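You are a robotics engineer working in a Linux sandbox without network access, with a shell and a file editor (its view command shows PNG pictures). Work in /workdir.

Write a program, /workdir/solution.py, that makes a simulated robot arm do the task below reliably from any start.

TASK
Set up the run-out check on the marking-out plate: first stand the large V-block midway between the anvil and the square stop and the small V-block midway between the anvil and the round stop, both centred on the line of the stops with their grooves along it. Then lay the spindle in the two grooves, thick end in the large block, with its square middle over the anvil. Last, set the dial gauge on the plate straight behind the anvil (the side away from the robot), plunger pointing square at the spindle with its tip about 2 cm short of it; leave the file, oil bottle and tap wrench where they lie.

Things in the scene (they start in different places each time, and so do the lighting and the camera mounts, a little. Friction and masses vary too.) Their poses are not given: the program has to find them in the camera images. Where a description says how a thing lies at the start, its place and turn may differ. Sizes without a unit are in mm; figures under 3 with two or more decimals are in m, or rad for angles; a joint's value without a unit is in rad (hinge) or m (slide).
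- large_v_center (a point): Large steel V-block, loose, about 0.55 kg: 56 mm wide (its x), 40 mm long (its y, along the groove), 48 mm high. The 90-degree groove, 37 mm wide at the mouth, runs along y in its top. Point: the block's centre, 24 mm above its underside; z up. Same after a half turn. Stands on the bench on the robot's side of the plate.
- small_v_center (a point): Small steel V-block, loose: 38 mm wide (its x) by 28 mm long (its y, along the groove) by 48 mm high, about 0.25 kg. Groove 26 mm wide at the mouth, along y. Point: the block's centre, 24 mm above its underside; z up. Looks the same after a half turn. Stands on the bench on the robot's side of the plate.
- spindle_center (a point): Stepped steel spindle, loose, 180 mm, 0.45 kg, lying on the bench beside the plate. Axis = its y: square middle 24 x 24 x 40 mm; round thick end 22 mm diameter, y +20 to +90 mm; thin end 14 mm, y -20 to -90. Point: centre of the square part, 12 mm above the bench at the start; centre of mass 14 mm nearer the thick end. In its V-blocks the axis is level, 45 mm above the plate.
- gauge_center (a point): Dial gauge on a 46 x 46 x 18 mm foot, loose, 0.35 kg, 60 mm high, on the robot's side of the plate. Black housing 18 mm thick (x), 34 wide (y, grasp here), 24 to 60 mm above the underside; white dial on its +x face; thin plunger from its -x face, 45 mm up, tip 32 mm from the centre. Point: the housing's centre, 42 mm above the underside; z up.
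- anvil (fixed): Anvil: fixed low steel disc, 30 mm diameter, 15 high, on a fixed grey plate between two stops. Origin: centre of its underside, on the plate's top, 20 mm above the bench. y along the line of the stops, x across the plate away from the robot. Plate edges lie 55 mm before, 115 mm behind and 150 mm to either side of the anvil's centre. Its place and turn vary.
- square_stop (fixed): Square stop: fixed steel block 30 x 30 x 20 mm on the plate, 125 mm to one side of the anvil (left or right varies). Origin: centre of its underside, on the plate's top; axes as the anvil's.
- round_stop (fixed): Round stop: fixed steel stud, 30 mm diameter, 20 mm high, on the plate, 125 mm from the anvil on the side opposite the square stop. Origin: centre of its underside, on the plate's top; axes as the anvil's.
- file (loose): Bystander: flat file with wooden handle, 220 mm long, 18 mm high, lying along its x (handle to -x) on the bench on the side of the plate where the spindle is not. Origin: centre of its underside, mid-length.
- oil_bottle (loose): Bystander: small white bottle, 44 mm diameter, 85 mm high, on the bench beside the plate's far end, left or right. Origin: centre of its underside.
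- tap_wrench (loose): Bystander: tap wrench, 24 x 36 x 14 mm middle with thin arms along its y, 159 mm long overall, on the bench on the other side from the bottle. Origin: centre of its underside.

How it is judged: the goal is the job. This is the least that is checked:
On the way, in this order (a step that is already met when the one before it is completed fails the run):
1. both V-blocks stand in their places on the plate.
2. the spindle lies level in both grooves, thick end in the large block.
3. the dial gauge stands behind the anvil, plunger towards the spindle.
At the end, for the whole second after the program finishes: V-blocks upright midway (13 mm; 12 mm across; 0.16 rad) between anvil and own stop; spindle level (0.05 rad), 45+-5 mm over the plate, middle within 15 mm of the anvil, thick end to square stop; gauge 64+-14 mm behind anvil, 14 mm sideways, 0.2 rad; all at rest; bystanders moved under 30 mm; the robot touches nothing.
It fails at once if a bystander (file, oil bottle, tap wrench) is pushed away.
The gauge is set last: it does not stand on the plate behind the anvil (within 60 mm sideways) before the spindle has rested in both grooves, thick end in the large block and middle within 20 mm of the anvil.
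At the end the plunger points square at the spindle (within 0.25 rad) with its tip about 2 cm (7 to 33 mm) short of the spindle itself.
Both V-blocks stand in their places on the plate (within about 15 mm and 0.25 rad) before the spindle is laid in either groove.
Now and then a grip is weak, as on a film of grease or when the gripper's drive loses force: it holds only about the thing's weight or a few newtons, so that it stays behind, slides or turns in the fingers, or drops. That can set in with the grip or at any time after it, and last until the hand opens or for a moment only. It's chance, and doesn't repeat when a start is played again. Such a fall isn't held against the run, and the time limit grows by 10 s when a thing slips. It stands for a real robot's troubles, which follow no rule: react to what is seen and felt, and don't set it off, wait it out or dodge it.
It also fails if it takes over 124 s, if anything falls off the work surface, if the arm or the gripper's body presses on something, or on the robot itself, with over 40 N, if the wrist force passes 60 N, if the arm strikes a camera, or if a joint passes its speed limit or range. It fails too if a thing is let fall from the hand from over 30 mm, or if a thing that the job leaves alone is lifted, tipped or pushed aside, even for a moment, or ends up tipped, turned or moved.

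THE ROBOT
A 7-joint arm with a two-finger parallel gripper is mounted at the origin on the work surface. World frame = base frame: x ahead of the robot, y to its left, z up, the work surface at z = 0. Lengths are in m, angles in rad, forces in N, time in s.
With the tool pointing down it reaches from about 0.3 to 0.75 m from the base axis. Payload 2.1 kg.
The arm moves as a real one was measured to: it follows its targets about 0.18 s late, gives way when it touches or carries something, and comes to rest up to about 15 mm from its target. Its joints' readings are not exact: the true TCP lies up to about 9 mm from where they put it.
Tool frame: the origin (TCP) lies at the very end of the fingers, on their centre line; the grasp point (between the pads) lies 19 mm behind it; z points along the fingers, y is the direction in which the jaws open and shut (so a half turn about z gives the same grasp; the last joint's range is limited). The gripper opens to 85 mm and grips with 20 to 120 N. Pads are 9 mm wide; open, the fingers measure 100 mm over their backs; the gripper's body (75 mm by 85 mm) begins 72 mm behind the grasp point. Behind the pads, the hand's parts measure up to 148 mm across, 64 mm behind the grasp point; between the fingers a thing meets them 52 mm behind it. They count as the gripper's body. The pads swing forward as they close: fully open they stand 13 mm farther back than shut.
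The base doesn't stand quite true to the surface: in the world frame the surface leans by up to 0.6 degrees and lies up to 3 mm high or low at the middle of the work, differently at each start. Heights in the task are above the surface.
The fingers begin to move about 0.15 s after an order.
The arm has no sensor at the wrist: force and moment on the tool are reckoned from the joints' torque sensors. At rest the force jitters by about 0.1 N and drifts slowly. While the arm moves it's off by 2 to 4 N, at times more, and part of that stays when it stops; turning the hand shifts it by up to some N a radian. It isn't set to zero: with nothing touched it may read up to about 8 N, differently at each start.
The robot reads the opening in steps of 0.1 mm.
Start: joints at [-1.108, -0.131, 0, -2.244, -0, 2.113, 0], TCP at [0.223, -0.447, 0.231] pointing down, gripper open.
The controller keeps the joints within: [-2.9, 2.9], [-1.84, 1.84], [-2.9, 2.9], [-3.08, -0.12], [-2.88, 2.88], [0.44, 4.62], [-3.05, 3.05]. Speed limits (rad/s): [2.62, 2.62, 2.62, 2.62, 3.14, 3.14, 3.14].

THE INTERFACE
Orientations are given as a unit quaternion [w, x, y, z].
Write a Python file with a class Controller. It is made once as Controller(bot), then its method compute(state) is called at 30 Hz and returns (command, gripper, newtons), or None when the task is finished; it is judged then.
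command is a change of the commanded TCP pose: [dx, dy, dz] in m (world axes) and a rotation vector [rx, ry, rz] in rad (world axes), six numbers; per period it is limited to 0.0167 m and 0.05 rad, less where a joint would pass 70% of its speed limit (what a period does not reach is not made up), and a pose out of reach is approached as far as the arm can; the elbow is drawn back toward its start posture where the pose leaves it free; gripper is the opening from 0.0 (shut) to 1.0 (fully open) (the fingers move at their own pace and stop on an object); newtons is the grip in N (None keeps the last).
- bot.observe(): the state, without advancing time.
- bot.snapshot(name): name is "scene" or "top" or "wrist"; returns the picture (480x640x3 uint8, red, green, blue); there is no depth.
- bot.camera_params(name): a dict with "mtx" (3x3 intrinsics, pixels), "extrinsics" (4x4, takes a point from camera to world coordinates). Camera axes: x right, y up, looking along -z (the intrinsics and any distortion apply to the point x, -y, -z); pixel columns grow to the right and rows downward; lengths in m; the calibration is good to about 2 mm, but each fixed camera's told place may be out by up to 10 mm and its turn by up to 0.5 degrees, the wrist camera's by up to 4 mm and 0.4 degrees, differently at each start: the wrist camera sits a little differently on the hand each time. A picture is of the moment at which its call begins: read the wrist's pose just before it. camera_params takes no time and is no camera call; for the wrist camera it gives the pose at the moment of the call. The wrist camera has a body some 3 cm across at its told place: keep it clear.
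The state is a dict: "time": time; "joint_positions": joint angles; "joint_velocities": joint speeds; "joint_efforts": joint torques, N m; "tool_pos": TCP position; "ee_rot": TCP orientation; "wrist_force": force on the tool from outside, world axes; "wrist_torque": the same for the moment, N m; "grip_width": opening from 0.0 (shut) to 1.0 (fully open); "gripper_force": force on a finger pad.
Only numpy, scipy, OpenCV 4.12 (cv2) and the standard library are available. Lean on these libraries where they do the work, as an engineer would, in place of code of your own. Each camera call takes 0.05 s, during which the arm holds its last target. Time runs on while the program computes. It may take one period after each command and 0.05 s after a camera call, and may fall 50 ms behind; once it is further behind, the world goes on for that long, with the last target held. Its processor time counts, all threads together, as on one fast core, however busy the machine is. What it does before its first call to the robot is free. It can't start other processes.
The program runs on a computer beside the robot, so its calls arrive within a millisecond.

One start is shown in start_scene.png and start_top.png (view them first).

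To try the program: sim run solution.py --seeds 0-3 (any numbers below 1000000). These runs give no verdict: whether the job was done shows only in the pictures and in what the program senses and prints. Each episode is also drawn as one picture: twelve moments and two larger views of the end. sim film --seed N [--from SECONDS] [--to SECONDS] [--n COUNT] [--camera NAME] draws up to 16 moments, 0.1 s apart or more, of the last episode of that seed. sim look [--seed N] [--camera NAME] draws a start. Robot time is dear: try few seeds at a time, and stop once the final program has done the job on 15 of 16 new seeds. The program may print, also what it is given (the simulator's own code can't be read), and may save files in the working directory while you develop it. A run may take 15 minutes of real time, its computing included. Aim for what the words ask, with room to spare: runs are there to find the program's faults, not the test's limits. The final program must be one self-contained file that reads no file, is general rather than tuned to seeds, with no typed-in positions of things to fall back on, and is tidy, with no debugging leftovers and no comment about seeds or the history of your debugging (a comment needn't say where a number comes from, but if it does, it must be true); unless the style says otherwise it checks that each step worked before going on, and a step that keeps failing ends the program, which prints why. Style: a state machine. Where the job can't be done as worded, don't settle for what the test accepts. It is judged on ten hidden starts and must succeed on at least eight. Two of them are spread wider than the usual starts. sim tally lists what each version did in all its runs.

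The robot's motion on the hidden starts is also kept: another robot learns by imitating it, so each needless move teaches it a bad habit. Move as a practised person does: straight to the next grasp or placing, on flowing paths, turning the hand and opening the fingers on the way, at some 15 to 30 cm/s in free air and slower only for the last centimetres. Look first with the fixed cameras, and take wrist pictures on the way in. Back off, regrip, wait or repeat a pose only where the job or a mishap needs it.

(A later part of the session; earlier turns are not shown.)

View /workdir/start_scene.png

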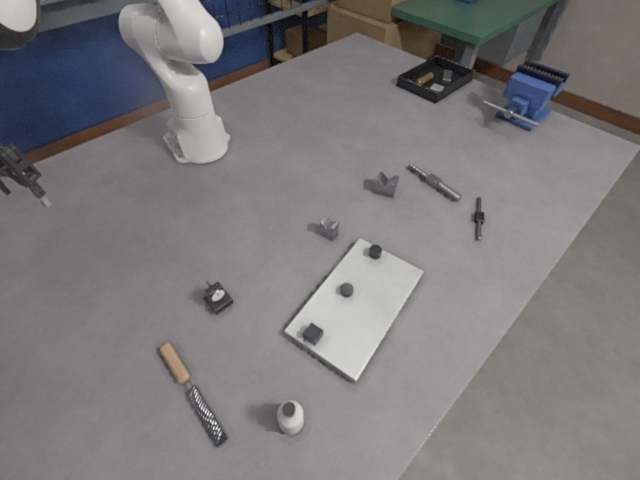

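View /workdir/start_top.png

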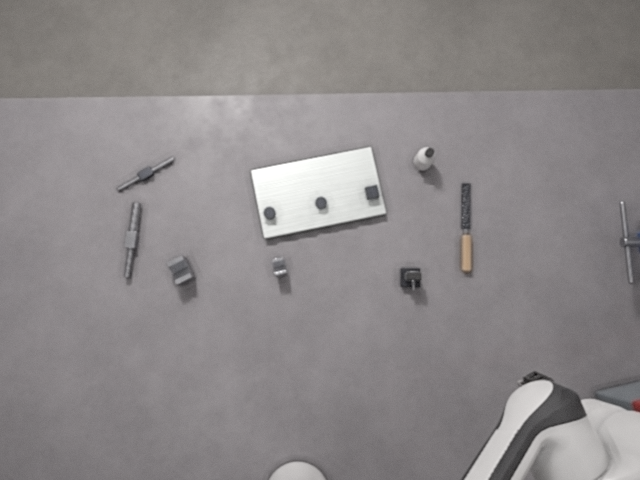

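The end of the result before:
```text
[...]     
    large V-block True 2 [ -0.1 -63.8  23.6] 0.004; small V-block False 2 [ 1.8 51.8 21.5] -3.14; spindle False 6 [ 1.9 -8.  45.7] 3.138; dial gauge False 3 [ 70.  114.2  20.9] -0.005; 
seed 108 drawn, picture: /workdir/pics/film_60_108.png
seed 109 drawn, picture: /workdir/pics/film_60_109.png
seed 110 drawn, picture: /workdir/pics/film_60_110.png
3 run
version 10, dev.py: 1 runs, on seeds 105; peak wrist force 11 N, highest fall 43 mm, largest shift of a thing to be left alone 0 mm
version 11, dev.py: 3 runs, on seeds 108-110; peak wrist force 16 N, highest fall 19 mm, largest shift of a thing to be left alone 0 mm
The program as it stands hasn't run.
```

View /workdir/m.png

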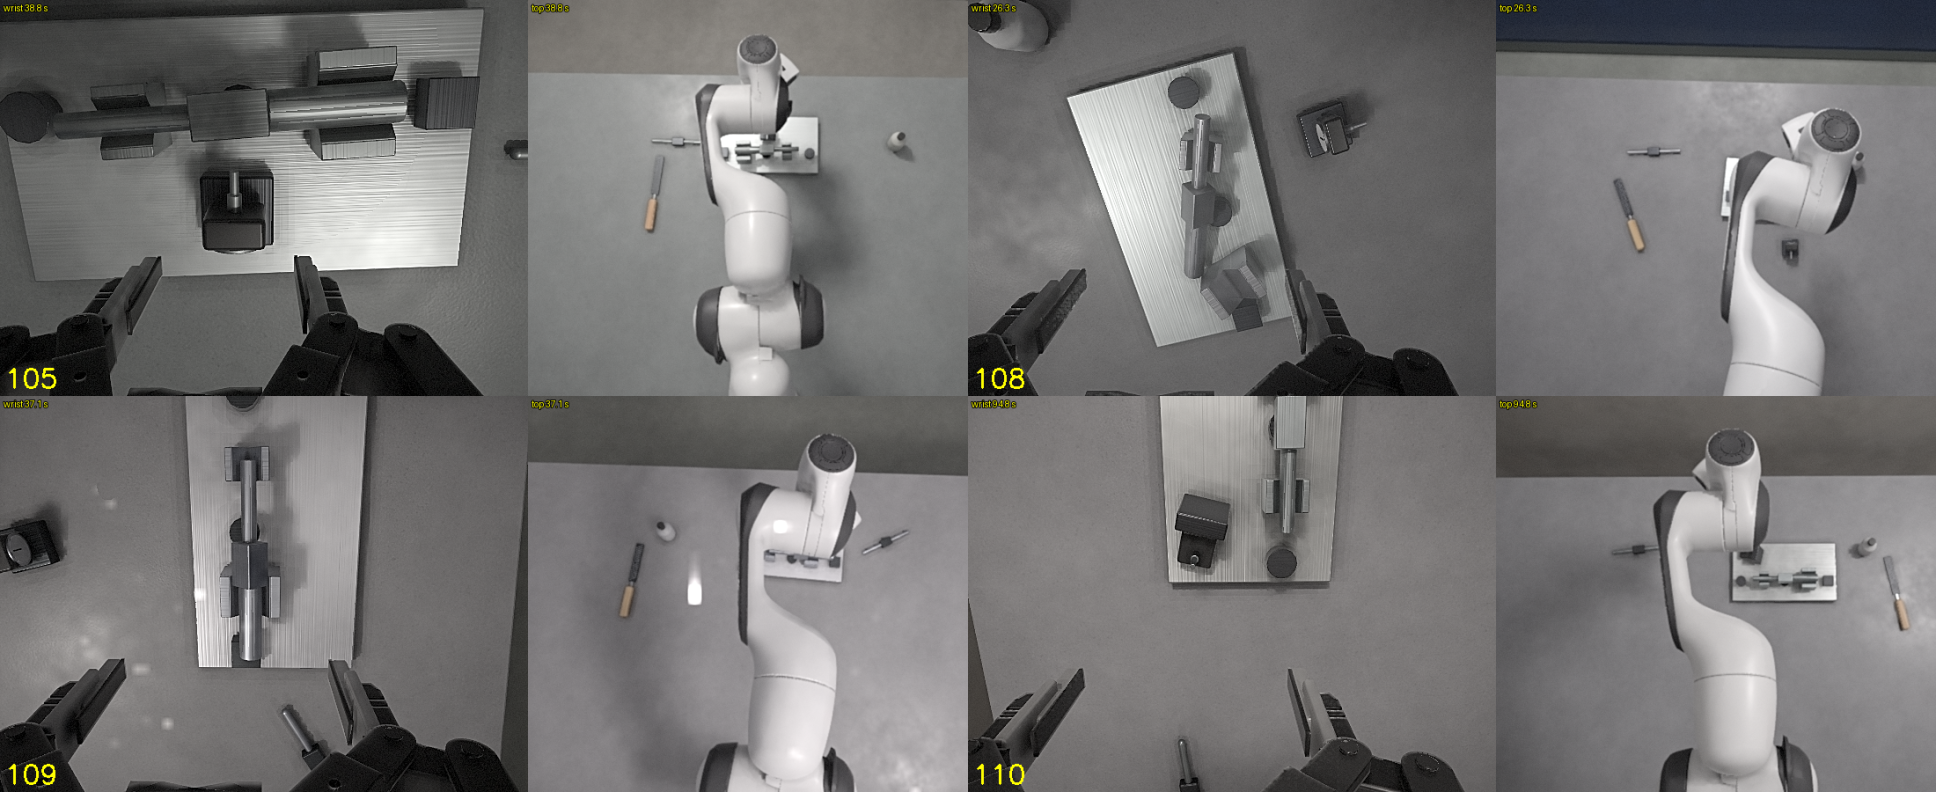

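```bash
cd /workdir; for s in 108 109 110; do cp data/run$s.pkl data/drop$s.pkl; done; python3 show.py 109 l 18.3 19.2;  python3 show.py 109 n 16 38 | cut -c1-130; python3 show.py 109 l 30.9 31.8 2; python3 show.py 108 n 17 38 | cut -c1-130;  python3 show.py 110 n 20 99 | grep -v "load\|plate"| cut -c1-100; python3 show.py 109 p 17 38
```

View /workdir/m.png

```text
18.31 reach [ 616.6 -360.8   56.8] lead [ 615.2 -357.9   14.5] trim [-1.  -0.7 -0.5] F [-0.6 -1.7 -0.1] push 2.2 w 54.0 g 0 cpu 1
18.34 reach [ 616.6 -360.4   52.3] lead [ 615.1 -357.7   12.8] trim [-1.  -0.8 -0.6] F [-0.4 -1.4 -0.9] push 1.3 w 54.0 g 0 cpu 0
18.38 reach [ 616.5 -360.    47.7] lead [ 615.1 -357.6   11.1] trim [-1.1 -0.8 -0.6] F [-1.1 -0.5 -0.9] push 1.2 w 54.0 g 0 cpu 1
18.41 reach [ 616.5 -359.6   43.2] lead [ 615.6 -357.2    9.6] trim [-1.1 -0.9 -0.5] F [-0.8 -0.7 -1.4] push 0.8 w 54.0 g 0 cpu 34
18.49 reach [ 616.3 -358.7   32.5] lead [ 616.5 -356.5    6.6] trim [-1.3 -1.  -0.3] F [-0.9 -0.7 -1.4] push 0.5 w 54.0 g 0 cpu 1
18.52 reach [ 616.3 -358.4   28.8] lead [ 616.5 -356.5    6.6] trim [-1.3 -1.1 -0.1] F [-0.8 -0.1 -1.3] push 0.6 w 54.0 g 0 cpu 0
18.56 reach [ 616.3 -358.1   25.6] lead [ 616.5 -356.5    6.6] trim [-1.4 -1.2 -0. ] F [-0.6 -0.5 -1.6] push 0.1 w 54.0 g 0 cpu 1
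18.59 reach [ 616.3 -357.9   22.8] lead [ 616.5 -356.5    6.6] trim [-1.4 -1.2  0.1] F [-0.7 -0.6 -1. ] push 0.6 w 54.0 g 0 cpu 0
18.62 reach [ 616.4 -357.7   20.3] lead [ 616.5 -356.5    6.6] trim [-1.5 -1.3  0.2] F [-1.1 -0.5 -1.7] push -0.2 w 54.0 g 0 cpu 0
18.66 reach [ 616.5 -357.5   18.1] lead [ 616.5 -356.5    6.6] trim [-1.6 -1.3  0.3] F [-1.3 -0.8 -1.7] push -0.2 w 54.0 g 0 cpu 0
18.69 reach [ 616.6 -357.4   16. ] lead [ 616.5 -356.5    6.6] trim [-1.6 -1.4  0.4] F [-1.6 -0.8 -2.1] push -0.9 w 54.0 g 0 cpu 2
18.73 reach [ 616.7 -357.3   14.2] lead [ 616.5 -356.5    6.6] trim [-1.7 -1.4  0.5] F [-0.7 -0.6 -1.8] push -0.6 w 54.0 g 0 cpu 1
18.76 grip [ 616.7 -357.2   12.6] lead [ 616.5 -356.5    6.6] trim [-1.8 -1.5  0.6] F [-0.4 -0.9 -1.8] push -0.6 w 54.0 g 0 cpu 3
18.79 grip [ 616.7 -357.1   11.2] lead [ 616.5 -356.5    6.6] trim [-1.9 -1.5  0.7] F [-0.7 -1.3 -1.5] push -0.4 w 54.0 g 0 cpu 1
18.82 grip [ 616.7 -356.9   10.1] lead [ 616.5 -356.5    6.6] trim [-1.9 -1.5  0.8] F [-0.2 -1.  -1.1] push 0.0 w 54.0 g 0 cpu 2
18.86 grip [ 616.7 -356.8    9.1] lead [ 616.5 -356.5    6.6] trim [-2.  -1.5  0.8] F [-0.1 -1.  -0.8] push 0.1 w 54.0 g 1 cpu 0
18.89 recover [ 616.8 -357.     8.9] lead [ 616.5 -356.5    6.6] trim [-2.  -1.5  0.8] F [-2.9  1.3  2.4] push 3.4 w 54.0 g 2 cpu 2
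18.93 recover [ 617.  -357.     9.1] lead [ 616.5 -356.5    6.6] trim [-2.  -1.5  0.8] F [-1.4 -2.7  2.2] push 3.2 w 52.7 g 2 cpu 0
18.96 recover [ 616.7 -359.1    9.7] lead [ 616.5 -356.5    6.6] trim [-2.  -1.5  0.8] F [ 0.2 -2.9  0.8] push 1.8 w 48.2 g 1 cpu 1
18.99 recover [ 616.3 -360.7   10.3] lead [ 616.5 -356.5    6.6] trim [-2.  -1.5  0.8] F [-0.5 -4.4  3.7] push 4.7 w 43.2 g 3 cpu 2
19.02 recover [ 616.1 -362.3   10.9] lead [ 616.5 -356.5    6.6] trim [-2.  -1.5  0.8] F [ 0.6 -2.4  1.3] push 2.3 w 38.2 g 1 cpu 0
19.06 recover [ 616.  -363.    11.4] lead [ 616.5 -356.5    6.6] trim [-2.  -1.5  0.8] F [-0.2 -0.6 -1.3] push -0.3 w 37.1 g 0 cpu 2
19.09 recover [ 616.1 -362.9   11.5] lead [ 616.5 -356.5    6.6] trim [-2.  -1.5  0.8] F [ 0.8 -0.  -2.2] push -1.1 w 41.7 g 0 cpu 0
19.12 recover [ 616.2 -362.4   11.3] lead [ 616.5 -356.5    6.6] trim [-2.  -1.5  0.8] F [ 0.1 -0.7 -2.2] push -1.2 w 46.6 g 0 cpu 0
19.16 recover [ 616.5 -361.8   11.1] lead [ 616.5 -356.5    6.6] trim [-2.  -1.5  0.8] F [ 0.6 -0.9 -1.8] push -0.7 w 51.6 g 0 cpu 0
19.19 recover [ 616.8 -361.1   10.9] lead [ 616.5 -356.5    6.6] trim [-2.  -1.5  0.8] F [ 1.1 -1.  -2.1] push -1.1 w 56.6 g 0 cpu 0
17.32 part 20 P 0.89 [ 602.9 -361.1   12.6] yaw -1.720 up 0.00 tool [ 638.8 -261.2   95.9] [0.0, 0.0, 0.37, 0.0]
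17.68 part 21 P 1.28 [ 602.3 -356.8   12.7] yaw -1.733 up 0.00 tool [ 624.2 -334.5   97.6] [0.0, 0.0, 0.6, 0.0]
18.06 part 22 P 1.38 [ 602.2 -355.    12.3] yaw -1.726 up 0.00 tool [ 616.5 -363.    85.8] [0.0, 0.0, 0.8, 0.0]
18.41 part 23 P 1.14 [ 603.7 -354.5   12.6] yaw -1.727 up 0.00 tool [ 616.5 -359.6   43.2] [0.0, 0.0, 0.8, 0.0]
20.69 hunt 24 P 1.40 [ 599.2 -363.4   15.9] yaw -1.747 up 0.00 tool [ 604.9 -355.6  162. ] [0.0, 0.0, 0.38, 0.0]
21.18 part 25 P 1.38 [ 599.6 -363.7   14. ] yaw -1.746 up 0.00 tool [ 603.8 -356.4  160.5] [0.0, 0.0, 0.55, 0.0]
21.56 part 26 P 1.35 [ 599.9 -363.6   12.4] yaw -1.746 up 0.00 tool [ 604.2 -356.7  151.4] [0.0, 0.0, 0.75, 0.0]
21.91 part 27 P 1.36 [ 600.8 -362.    12.1] yaw -1.742 up 0.00 tool [ 609.1 -363.4  102.1] [0.0, 0.0, 0.8, 0.0]
22.29 part 28 P 1.26 [ 601.4 -360.8   12. ] yaw -1.739 up 0.00 tool [ 613.2 -366.    63.9] [0.0, 0.0, 0.8, 0.0]
23.81 load 29 P 0.60 0.60 0.66 [-12.7  -0.   -0.2] yaw -1.750 up 0.01 tool [ 612.9 -360.8   26.7] [0.0, 0.0, 0.8, 0.0]
24.36 load 30 P 0.68 0.68 0.74 [-14.1   0.   -1.9] yaw -1.929 up 0.01 tool [ 620.5 -330.7  113.4] [0.0, 0.0, 0.8, 0.0]
24.91 load 31 P 0.61 0.61 0.61 [-14.1   0.1  -2.7] yaw -2.546 up 0.01 tool [ 649.2 -204.6  103.5] [0.0, 0.0, 0.8, 0.0]
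24.91 plate 31 p2 0.65 [674.1 -63.8  25.7] yaw -0.068 up 0.00 tool [ 649.2 -204.6  103.5] [0.0, 0.0, 0.8, 0.0]
25.46 load 32 P 0.51 0.35 0.51 [-7.5 -0.6 20.2] yaw -3.105 up 0.32 tool [671.2 -97.5 110.1] [0.0, 0.0, 0.8, 0.0]
25.46 plate 32 p2 0.45 [675.8 -64.   24.7] yaw -0.066 up 0.00 tool [671.2 -97.5 110.1] [0.0, 0.0, 0.8, 0.0]
26.48 part 33 L 0.51 [ 675.8 -122.8   48.2] yaw -0.051 up 0.00 tool [675. -79. 163.] [0.0, 0.0, 0.8, 0.0]
26.48 part 33 S 0.77 [683.4  -3.4  46.5] yaw -0.073 up 0.00 tool [675. -79. 163.] [0.0, 0.0, 0.8, 0.0]
26.48 hunt 33 P 0.57 [675.3 -89.7  70.6] yaw 3.076 up 0.00 tool [675. -79. 163.] [0.0, 0.0, 0.8, 0.0]
28.51 part 34 L 0.62 [ 676.5 -126.4   46.8] yaw -0.063 up 0.00 tool [673.7 -78.  271.1] [0.0, 0.0, 0.8, 0.0]
28.51 part 34 S 0.80 [684.9  -7.1  44.3] yaw -0.063 up 0.00 tool [673.7 -78.  271.1] [0.0, 0.0, 0.8, 0.0]
28.51 part 34 G 0.68 [446.1 -72.5  43.4] yaw 0.157 up 0.00 tool [673.7 -78.  271.1] [0.0, 0.0, 0.8, 0.0]
28.51 hunt 34 P 0.65 [676.4 -93.9  78.7] yaw 3.064 up 0.19 tool [673.7 -78.  271.1] [0.0, 0.0, 0.65, 0.0]
29.34 part 35 P 0.69 [676.5 -93.6  79.1] yaw 3.059 up 0.18 tool [673.5 -78.1 269.8] [0.0, 0.0, 0.8, 0.0]
29.69 part 36 P 0.76 [676.6 -93.3  78.9] yaw 3.046 up 0.18 tool [672.8 -84.2 264.6] [0.0, 0.0, 0.8, 0.0]
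30.07 part 37 P 0.62 [676.8 -90.8  79.6] yaw 3.071 up 0.18 tool [675.6 -98.8 190.7] [0.0, 0.0, 0.8, 0.0]
30.43 part 38 P 0.51 [676.8 -88.7  78.9] yaw 3.098 up 0.17 tool [ 677.1 -105.2  142.6] [0.0, 0.0, 0.8, 0.0]
33.01 part 39 L 0.60 [ 677.6 -123.4   47. ] yaw -0.064 up 0.00 tool [674.6 -94.3 164.7] [0.0, 0.0, 0.8, 0.0]
33.01 part 39 S 0.80 [683.9  -3.3  41.6] yaw -0.050 up 0.00 tool [674.6 -94.3 164.7] [0.0, 0.0, 0.8, 0.0]
33.01 hunt 39 P 0.54 [678.9 -90.8  74.5] yaw 3.076 up 0.14 tool [674.6 -94.3 164.7] [0.0, 0.0, 0.8, 0.0]
34.99 part 40 L 0.63 [ 677.9 -126.5   46.4] yaw -0.074 up 0.00 tool [677.  -92.7 271.5] [0.0, 0.0, 0.8, 0.0]
34.99 part 40 S 0.76 [684.5  -7.3  41.9] yaw -0.044 up 0.00 tool [677.  -92.7 271.5] [0.0, 0.0, 0.8, 0.0]
34.99 hunt 40 P 0.45 [807.7 -70.8  16.5] yaw -0.079 up 0.00 tool [677.  -92.7 271.5] [0.0, 0.0, 0.8, 0.0]
30.94 reach [ 675.4 -104.4   88.4] lead [ 675.9 -104.7   76. ] trim [-0.6 -1.2  1.5] F [-0.6  3.1 -1.2] push -0.9 w 54.0 g 0 cpu 0
31.01 reach [ 675.7 -104.3   83.3] lead [ 675.9 -104.7   76. ] trim [-0.6 -1.3  1.8] F [-0.8  2.2 -2.3] push -1.5 w 54.0 g 0 cpu 0
31.07 grip [ 676.1 -104.2   79.7] lead [ 675.9 -104.7   76. ] trim [-0.6 -1.4  2.1] F [-0.2  2.4 -1.9] push -0.8 w 54.0 g 0 cpu 0
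31.14 grip [ 676.4 -104.1   77.6] lead [ 675.9 -104.7   76. ] trim [-0.7 -1.5  2.4] F [ 0.3  3.  -1.4] push -0.3 w 54.0 g 0 cpu 0
31.21 grip [ 676.5 -103.9   76.6] lead [ 675.9 -104.7   76. ] trim [-0.8 -1.5  2.6] F [ 0.   3.  -1.3] push -0.3 w 52.7 g 0 cpu 0
31.27 grip [ 677.  -103.8   76.8] lead [ 675.9 -104.7   76. ] trim [-0.8 -1.6  2.6] F [2.5 2.3 1.4] push 2.4 w 43.2 g 2 cpu 0
31.34 grip [ 678.7 -103.6   77.9] lead [ 675.9 -104.7   76. ] trim [-0.9 -1.6  2.5] F [-1.8  3.2  1.5] push 2.5 w 33.2 g 3 cpu 1
31.41 grip [ 678.2 -103.5   78.9] lead [ 675.9 -104.7   76. ] trim [-0.9 -1.6  2.5] F [-3.2  4.3  5.3] push 6.4 w 23.8 g 33 cpu 0
31.48 grip [ 678.3 -103.4   80.4] lead [ 675.9 -104.7   76. ] trim [-0.9 -1.6  2.5] F [-2.3  2.   1.3] push 2.5 w 19.6 g 43 cpu 2
31.54 grip [ 678.4 -103.5   81.5] lead [ 675.9 -104.7   76. ] trim [-0.9 -1.6  2.5] F [-2.9  1.9  1.6] push 2.9 w 17.6 g 43 cpu 1
31.61 grip [ 678.4 -103.5   82.1] lead [ 675.9 -104.7   76. ] trim [-0.9 -1.6  2.5] F [-2.4  1.2 -0.1] push 1.1 w 16.2 g 42 cpu 1
31.68 grip [ 678.4 -103.5   82.4] lead [ 675.9 -104.7   76. ] trim [-0.9 -1.6  2.5] F [-2.7  1.5  1.1] push 2.3 w 15.8 g 43 cpu 0
31.74 recover [ 678.3 -103.5   82.3] lead [ 675.9 -104.7   76. ] trim [-0.9 -1.6  2.5] F [-2.8  1.5  0.7] push 2.0 w 15.8 g 43 cpu 2
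17.08 load 20 P 0.55 0.55 0.54 [-15.   -0.   -4.7] yaw -1.807 up 0.00 tool [ 547.4 -292.    34.4] [0.0, 0.0, 0.8, 0.0]
17.67 load 21 P 0.60 0.60 0.60 [-14.7   0.   -4.3] yaw -1.557 up 0.01 tool [ 552.4 -264.1  110.4] [0.0, 0.0, 0.8, 0.0]
18.22 load 22 P 0.66 0.66 0.67 [-14.3   0.1  -3.2] yaw -0.932 up 0.00 tool [ 570.9 -180.9  102.9] [0.0, 0.0, 0.8, 0.0]
19.80 part 23 S 0.26 [ 599.  -159.4   48.9] yaw -3.140 up 0.00 tool [ 575.  -147.1  159.4] [0.0, 0.0, 0.8, 0.0]
19.80 part 23 G 0.57 [ 456.7 -133.6   43.5] yaw 0.127 up 0.00 tool [ 575.  -147.1  159.4] [0.0, 0.0, 0.8, 0.0]
19.80 hunt 23 P 0.38 [ 597.7 -152.7   49.7] yaw 2.856 up 0.00 tool [ 575.  -147.1  159.4] [0.0, 0.0, 0.8, 0.0]
19.80 hunt 23 S 0.58 [ 583.7 -156.2   46.6] yaw -0.392 up 0.00 tool [ 575.  -147.1  159.4] [0.0, 0.0, 0.8, 0.0]
22.73 part 24 L 0.33 [594.8 -20.7  54.2] yaw -3.083 up 0.00 tool [ 578.4 -144.4  271.5] [0.0, 0.0, 0.8, 0.0]
22.73 part 24 S 0.27 [ 598.9 -160.3   48. ] yaw 3.066 up 0.00 tool [ 578.4 -144.4  271.5] [0.0, 0.0, 0.8, 0.0]
22.73 part 24 G 0.70 [ 457.1 -139.5   42.3] yaw 0.066 up 0.00 tool [ 578.4 -144.4  271.5] [0.0, 0.0, 0.8, 0.0]
22.73 hunt 24 P 0.44 [622.6 -85.3  68.7] yaw -0.475 up 0.00 tool [ 578.4 -144.4  271.5] [0.0, 0.0, 0.8, 0.0]
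22.73 hunt 24 L 0.63 [595.5 -19.7  47.4] yaw 0.280 up 0.00 tool [ 578.4 -144.4  271.5] [0.25, 0.0, 0.8, 0.0]
22.73 hunt 24 S 0.59 [ 583.5 -161.1   47.1] yaw -0.402 up 0.00 tool [ 578.4 -144.4  271.5] [0.25, 0.18, 0.8, 0.0]
21.45 part 26 L 0.68 [ 621.9 -173.8   46.6] yaw -0.033 up 0.00 tool [628.5 -97.9 161.5] [0.0, 0.0, 0
21.45 part 26 S 0.66 [627.5 -45.9  43.7] yaw 3.108 up 0.00 tool [628.5 -97.9 161.5] [0.0, 0.0, 0.72,
21.45 hunt 26 P 0.69 [626.3 -93.1  68.8] yaw -0.046 up 0.00 tool [628.5 -97.9 161.5] [0.0, 0.0, 0.72
23.47 part 27 L 0.70 [ 621.9 -176.5   47.8] yaw -0.037 up 0.00 tool [ 629.7 -101.   271.3] [0.0, 0.0
23.47 part 27 S 0.62 [628.2 -49.8  43.4] yaw 3.094 up 0.00 tool [ 629.7 -101.   271.3] [0.0, 0.0, 0.
23.47 hunt 27 P 0.81 [624.3 -96.5  68. ] yaw 3.094 up 0.00 tool [ 629.7 -101.   271.3] [0.0, 0.0, 0.
24.16 part 28 P 0.76 [626.3 -96.5  69.8] yaw 3.093 up 0.00 tool [ 629.6 -100.4  269.9] [0.0, 0.0, 0.
24.54 part 29 P 0.80 [624.  -96.3  68.2] yaw 3.098 up 0.00 tool [ 629.5 -101.3  260.9] [0.0, 0.0, 0.
24.89 part 30 P 0.73 [623.5 -94.1  66.9] yaw 3.073 up 0.00 tool [ 628.6 -106.8  184.1] [0.0, 0.0, 0.
25.24 part 31 P 0.69 [623.1 -92.2  66.4] yaw 3.070 up 0.00 tool [ 625.  -109.9  123.9] [0.0, 0.0, 0.
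25.62 part 32 P 0.69 [625.1 -90.7  69.2] yaw 3.099 up 0.00 tool [ 622.9 -107.5   89.5] [0.0, 0.0, 0.
28.14 part 35 P 0.73 [ 622.6 -105.    68.7] yaw 3.061 up 0.00 tool [ 625.1 -118.2   63.9] [0.0, 0.0,
29.62 part 36 G 0.81 [556.7 173.9  38.8] yaw 0.184 up 0.00 tool [576.7  78.1 106.4] [0.0, 0.0, 0.8, 
29.98 part 37 G 0.86 [560.8 174.1  38.6] yaw 0.196 up 0.00 tool [562.9 134.8 105.4] [0.0, 0.0, 0.8, 
30.36 part 38 G 0.91 [561.8 176.   39.3] yaw 0.216 up 0.00 tool [556.7 174.5  94.6] [0.0, 0.0, 0.8, 
34.49 part 42 L 0.76 [ 623.9 -174.3   47.5] yaw -0.036 up 0.00 tool [664.1 -45.  161.8] [0.0, 0.0, 0
34.49 part 42 S 0.68 [628.7 -46.7  42.1] yaw 3.122 up 0.00 tool [664.1 -45.  161.8] [0.0, 0.0, 0.8, 
34.49 part 42 P 0.70 [ 625.3 -111.2   64.9] yaw 3.098 up 0.00 tool [664.1 -45.  161.8] [0.0, 0.0, 0.
34.49 hunt 42 G 0.50 [678.6  15.1  42. ] yaw 0.026 up 1.65 tool [664.1 -45.  161.8] [0.0, 0.0, 0.8, 
38.37 part 43 L 0.66 [ 623.1 -177.6   47.8] yaw -0.042 up 0.00 tool [663.5 -44.9 271.2] [0.0, 0.0, 0
38.37 part 43 S 0.61 [628.7 -50.6  42. ] yaw 3.120 up 0.00 tool [663.5 -44.9 271.2] [0.0, 0.0, 0.8, 
38.37 part 43 P 0.90 [ 625.  -114.3   67.5] yaw 3.107 up 0.00 tool [663.5 -44.9 271.2] [0.0, 0.0, 0.
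38.37 hunt 43 G 0.62 [690.1  10.6  42.2] yaw 0.016 up 1.65 tool [663.5 -44.9 271.2] [0.0, 0.0, 0.8, 
40.81 part 44 P 0.90 [ 624.9 -114.    68.6] yaw 3.109 up 0.00 tool [663.4 -45.  269.7] [0.0, 0.0, 0.
41.19 part 45 P 0.89 [ 625.  -113.8   69. ] yaw 3.111 up 0.00 tool [662.5 -46.7 266.2] [0.0, 0.0, 0.
41.54 part 46 P 0.79 [ 624.9 -112.5   68. ] yaw 3.124 up 0.00 tool [656.4 -64.3 234.8] [0.0, 0.0, 0.
41.89 part 47 P 0.76 [ 623.3 -110.6   67.5] yaw 3.100 up 0.00 tool [644.1 -87.9 194.8] [0.0, 0.0, 0.
42.24 part 48 P 0.71 [ 623.1 -109.3   67.1] yaw 3.100 up 0.00 tool [ 633.4 -108.1  155.8] [0.0, 0.0,
42.59 part 49 P 0.69 [ 621.7 -108.    67.2] yaw 3.096 up 0.00 tool [ 623.5 -123.9  116.9] [0.0, 0.0,
47.24 part 54 P 0.80 [ 371.8 -313.6   12.6] yaw 3.071 up 0.00 tool [ 372.1 -327.     6.4] [0.0, 0.0,
49.09 part 55 L 0.70 [ 619.9 -170.5   47.1] yaw -0.016 up 0.00 tool [ 575.1 -206.8  115.3] [0.0, 0.0
49.48 part 56 L 0.73 [ 620.5 -170.1   46. ] yaw -0.022 up 0.00 tool [ 618.5 -178.6  112. ] [0.0, 0.0
49.83 part 57 L 0.75 [ 620.7 -168.1   44.1] yaw -0.023 up 0.00 tool [ 620.8 -173.    84.6] [0.0, 0.0
52.73 part 59 L 0.69 [ 623.9 -170.7   45.5] yaw 0.015 up 0.00 tool [ 623.5 -171.4   36.9] [0.0, 0.0,
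53.81 part 60 P 1.26 [ 371.9 -316.9   10.9] yaw 3.068 up 0.00 tool [ 460.5 -271.4   92.3] [0.0, 0.0,
54.19 part 61 P 1.41 [ 371.7 -316.    10.3] yaw 3.071 up 0.00 tool [ 391.7 -314.4   94.6] [0.0, 0.0,
54.54 part 62 P 1.22 [ 371.4 -315.5   10.7] yaw 3.073 up 0.00 tool [ 373.1 -329.4   80.5] [0.0, 0.0,
54.89 part 63 P 1.08 [ 372.  -313.7   10.7] yaw 3.070 up 0.00 tool [ 373.1 -329.2   37.2] [0.0, 0.0,
59.26 part 69 P 0.69 [ 626.2 -106.5   69.9] yaw 3.104 up 0.00 tool [ 626.2 -121.6   62.9] [0.0, 0.0,
60.01 part 70 G 0.16 [694.2  21.3  42.3] yaw 0.014 up 1.64 tool [642.5 -74.4 116.5] [0.0, 0.0, 0.8, 
60.36 part 71 G 0.21 [687.9  14.3  42.8] yaw -0.035 up 1.62 tool [659.9 -29.3 109.5] [0.0, 0.0, 0.8,
60.71 part 72 G 0.21 [683.8  11.8  44.4] yaw -0.016 up 1.62 tool [678.   16.6 112.6] [0.0, 0.0, 0.8,
61.06 part 73 G 0.23 [680.7   0.3  42.2] yaw -0.016 up 1.66 tool [689.2  42.5 109.2] [0.0, 0.0, 0.8,
62.88 part 74 S 0.61 [630.1 -47.1  47. ] yaw 3.100 up 0.00 tool [690.1  15.4 161.1] [0.0, 0.0, 0.8, 
62.88 hunt 74 G 0.50 [679.5 -20.8  45.2] yaw -3.132 up 1.65 tool [690.1  15.4 161.1] [0.0, 0.0, 0.8,
65.06 part 75 S 0.58 [631.7 -50.8  44.7] yaw 3.094 up 0.00 tool [690.2  10.8 271.7] [0.0, 0.0, 0.8, 
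65.06 part 75 P 0.81 [ 629.4 -114.7   69.7] yaw 3.112 up 0.00 tool [690.2  10.8 271.7] [0.0, 0.0, 0.
65.06 hunt 75 G 0.51 [692.9   8.6  44.5] yaw 0.006 up 1.65 tool [690.2  10.8 271.7] [0.0, 0.0, 0.8, 
67.53 part 76 P 1.01 [ 627.2 -112.3   68.1] yaw 3.088 up 0.00 tool [672.8 -29.9 226.1] [0.0, 0.0, 0.
67.91 part 77 P 1.21 [ 626.6 -109.8   69.1] yaw 3.113 up 0.00 tool [641.8 -98.6 158.3] [0.0, 0.0, 0.
68.26 part 78 P 1.08 [ 626.  -108.1   68.6] yaw 3.112 up 0.00 tool [ 628.4 -123.5  123.3] [0.0, 0.0,
73.04 part 83 P 0.87 [ 371.6 -314.    12.7] yaw 3.064 up 0.00 tool [ 371.6 -330.4    6.7] [0.0, 0.0,
75.12 part 84 S 0.69 [629.7 -43.1  46. ] yaw 3.120 up 0.00 tool [ 579.2 -107.9  113.6] [0.0, 0.0, 0.
75.51 part 85 S 0.73 [631.4 -43.6  46.7] yaw 3.133 up 0.00 tool [623.  -56.8 111.5] [0.0, 0.0, 0.8, 
75.89 part 86 S 0.77 [631.3 -43.5  48.2] yaw 3.113 up 0.00 tool [630.  -41.9  90.7] [0.0, 0.0, 0.8, 
78.69 part 88 S 0.78 [623.  -43.   44.8] yaw -3.123 up 0.00 tool [623.3 -47.5  39.1] [0.0, 0.0, 0.8,
80.08 part 89 P 1.26 [ 372.6 -316.8    9.3] yaw 3.087 up 0.00 tool [ 439.4 -250.2   94.6] [0.0, 0.0,
80.46 part 90 P 1.41 [ 371.1 -316.     9.9] yaw 3.082 up 0.00 tool [ 385.5 -310.    93.2] [0.0, 0.0,
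80.81 part 91 P 1.22 [ 370.9 -315.5   10.3] yaw 3.081 up 0.00 tool [ 374.1 -329.6   76.7] [0.0, 0.0,
81.19 part 92 P 1.00 [ 371.6 -313.8   11.2] yaw 3.071 up 0.00 tool [ 373.2 -328.7   28.6] [0.0, 0.0,
85.42 part 98 P 0.68 [ 622.7 -106.1   69.5] yaw 3.129 up 0.00 tool [ 624.7 -121.    63.4] [0.0, 0.0,
86.21 part 99 G 0.18 [691.3  19.1  44.6] yaw -0.053 up 1.63 tool [642.7 -74.7 117.5] [0.0, 0.0, 0.8,
86.56 part 100 G 0.21 [686.9  12.3  44.8] yaw -0.032 up 1.63 tool [661.6 -30.2 111.8] [0.0, 0.0, 0.8
86.94 part 101 G 0.21 [684.7  13.9  45.2] yaw -0.024 up 1.65 tool [682.2  19.3 114.8] [0.0, 0.0, 0.8
87.29 part 102 G 0.15 [682.4   6.5  44.6] yaw -0.030 up 1.64 tool [692.5  40.9 111.4] [0.0, 0.0, 0.8
89.08 part 103 S 0.60 [624.  -51.   46.5] yaw -3.125 up 0.00 tool [693.   13.5 161.3] [0.0, 0.0, 0.8
89.08 hunt 103 G 0.47 [680.1 -20.4  44. ] yaw 3.141 up 1.65 tool [693.   13.5 161.3] [0.0, 0.0, 0.8,
91.40 part 104 S 0.61 [625.4 -54.6  45.1] yaw -3.129 up 0.00 tool [693.    9.  271.7] [0.0, 0.0, 0.8
91.40 part 104 P 0.98 [ 626.1 -114.3   69.2] yaw -3.134 up 0.00 tool [693.    9.  271.7] [0.0, 0.0, 
91.40 hunt 104 G 0.49 [693.1   8.2  44.3] yaw 0.005 up 1.65 tool [693.    9.  271.7] [0.0, 0.0, 0.8,
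```

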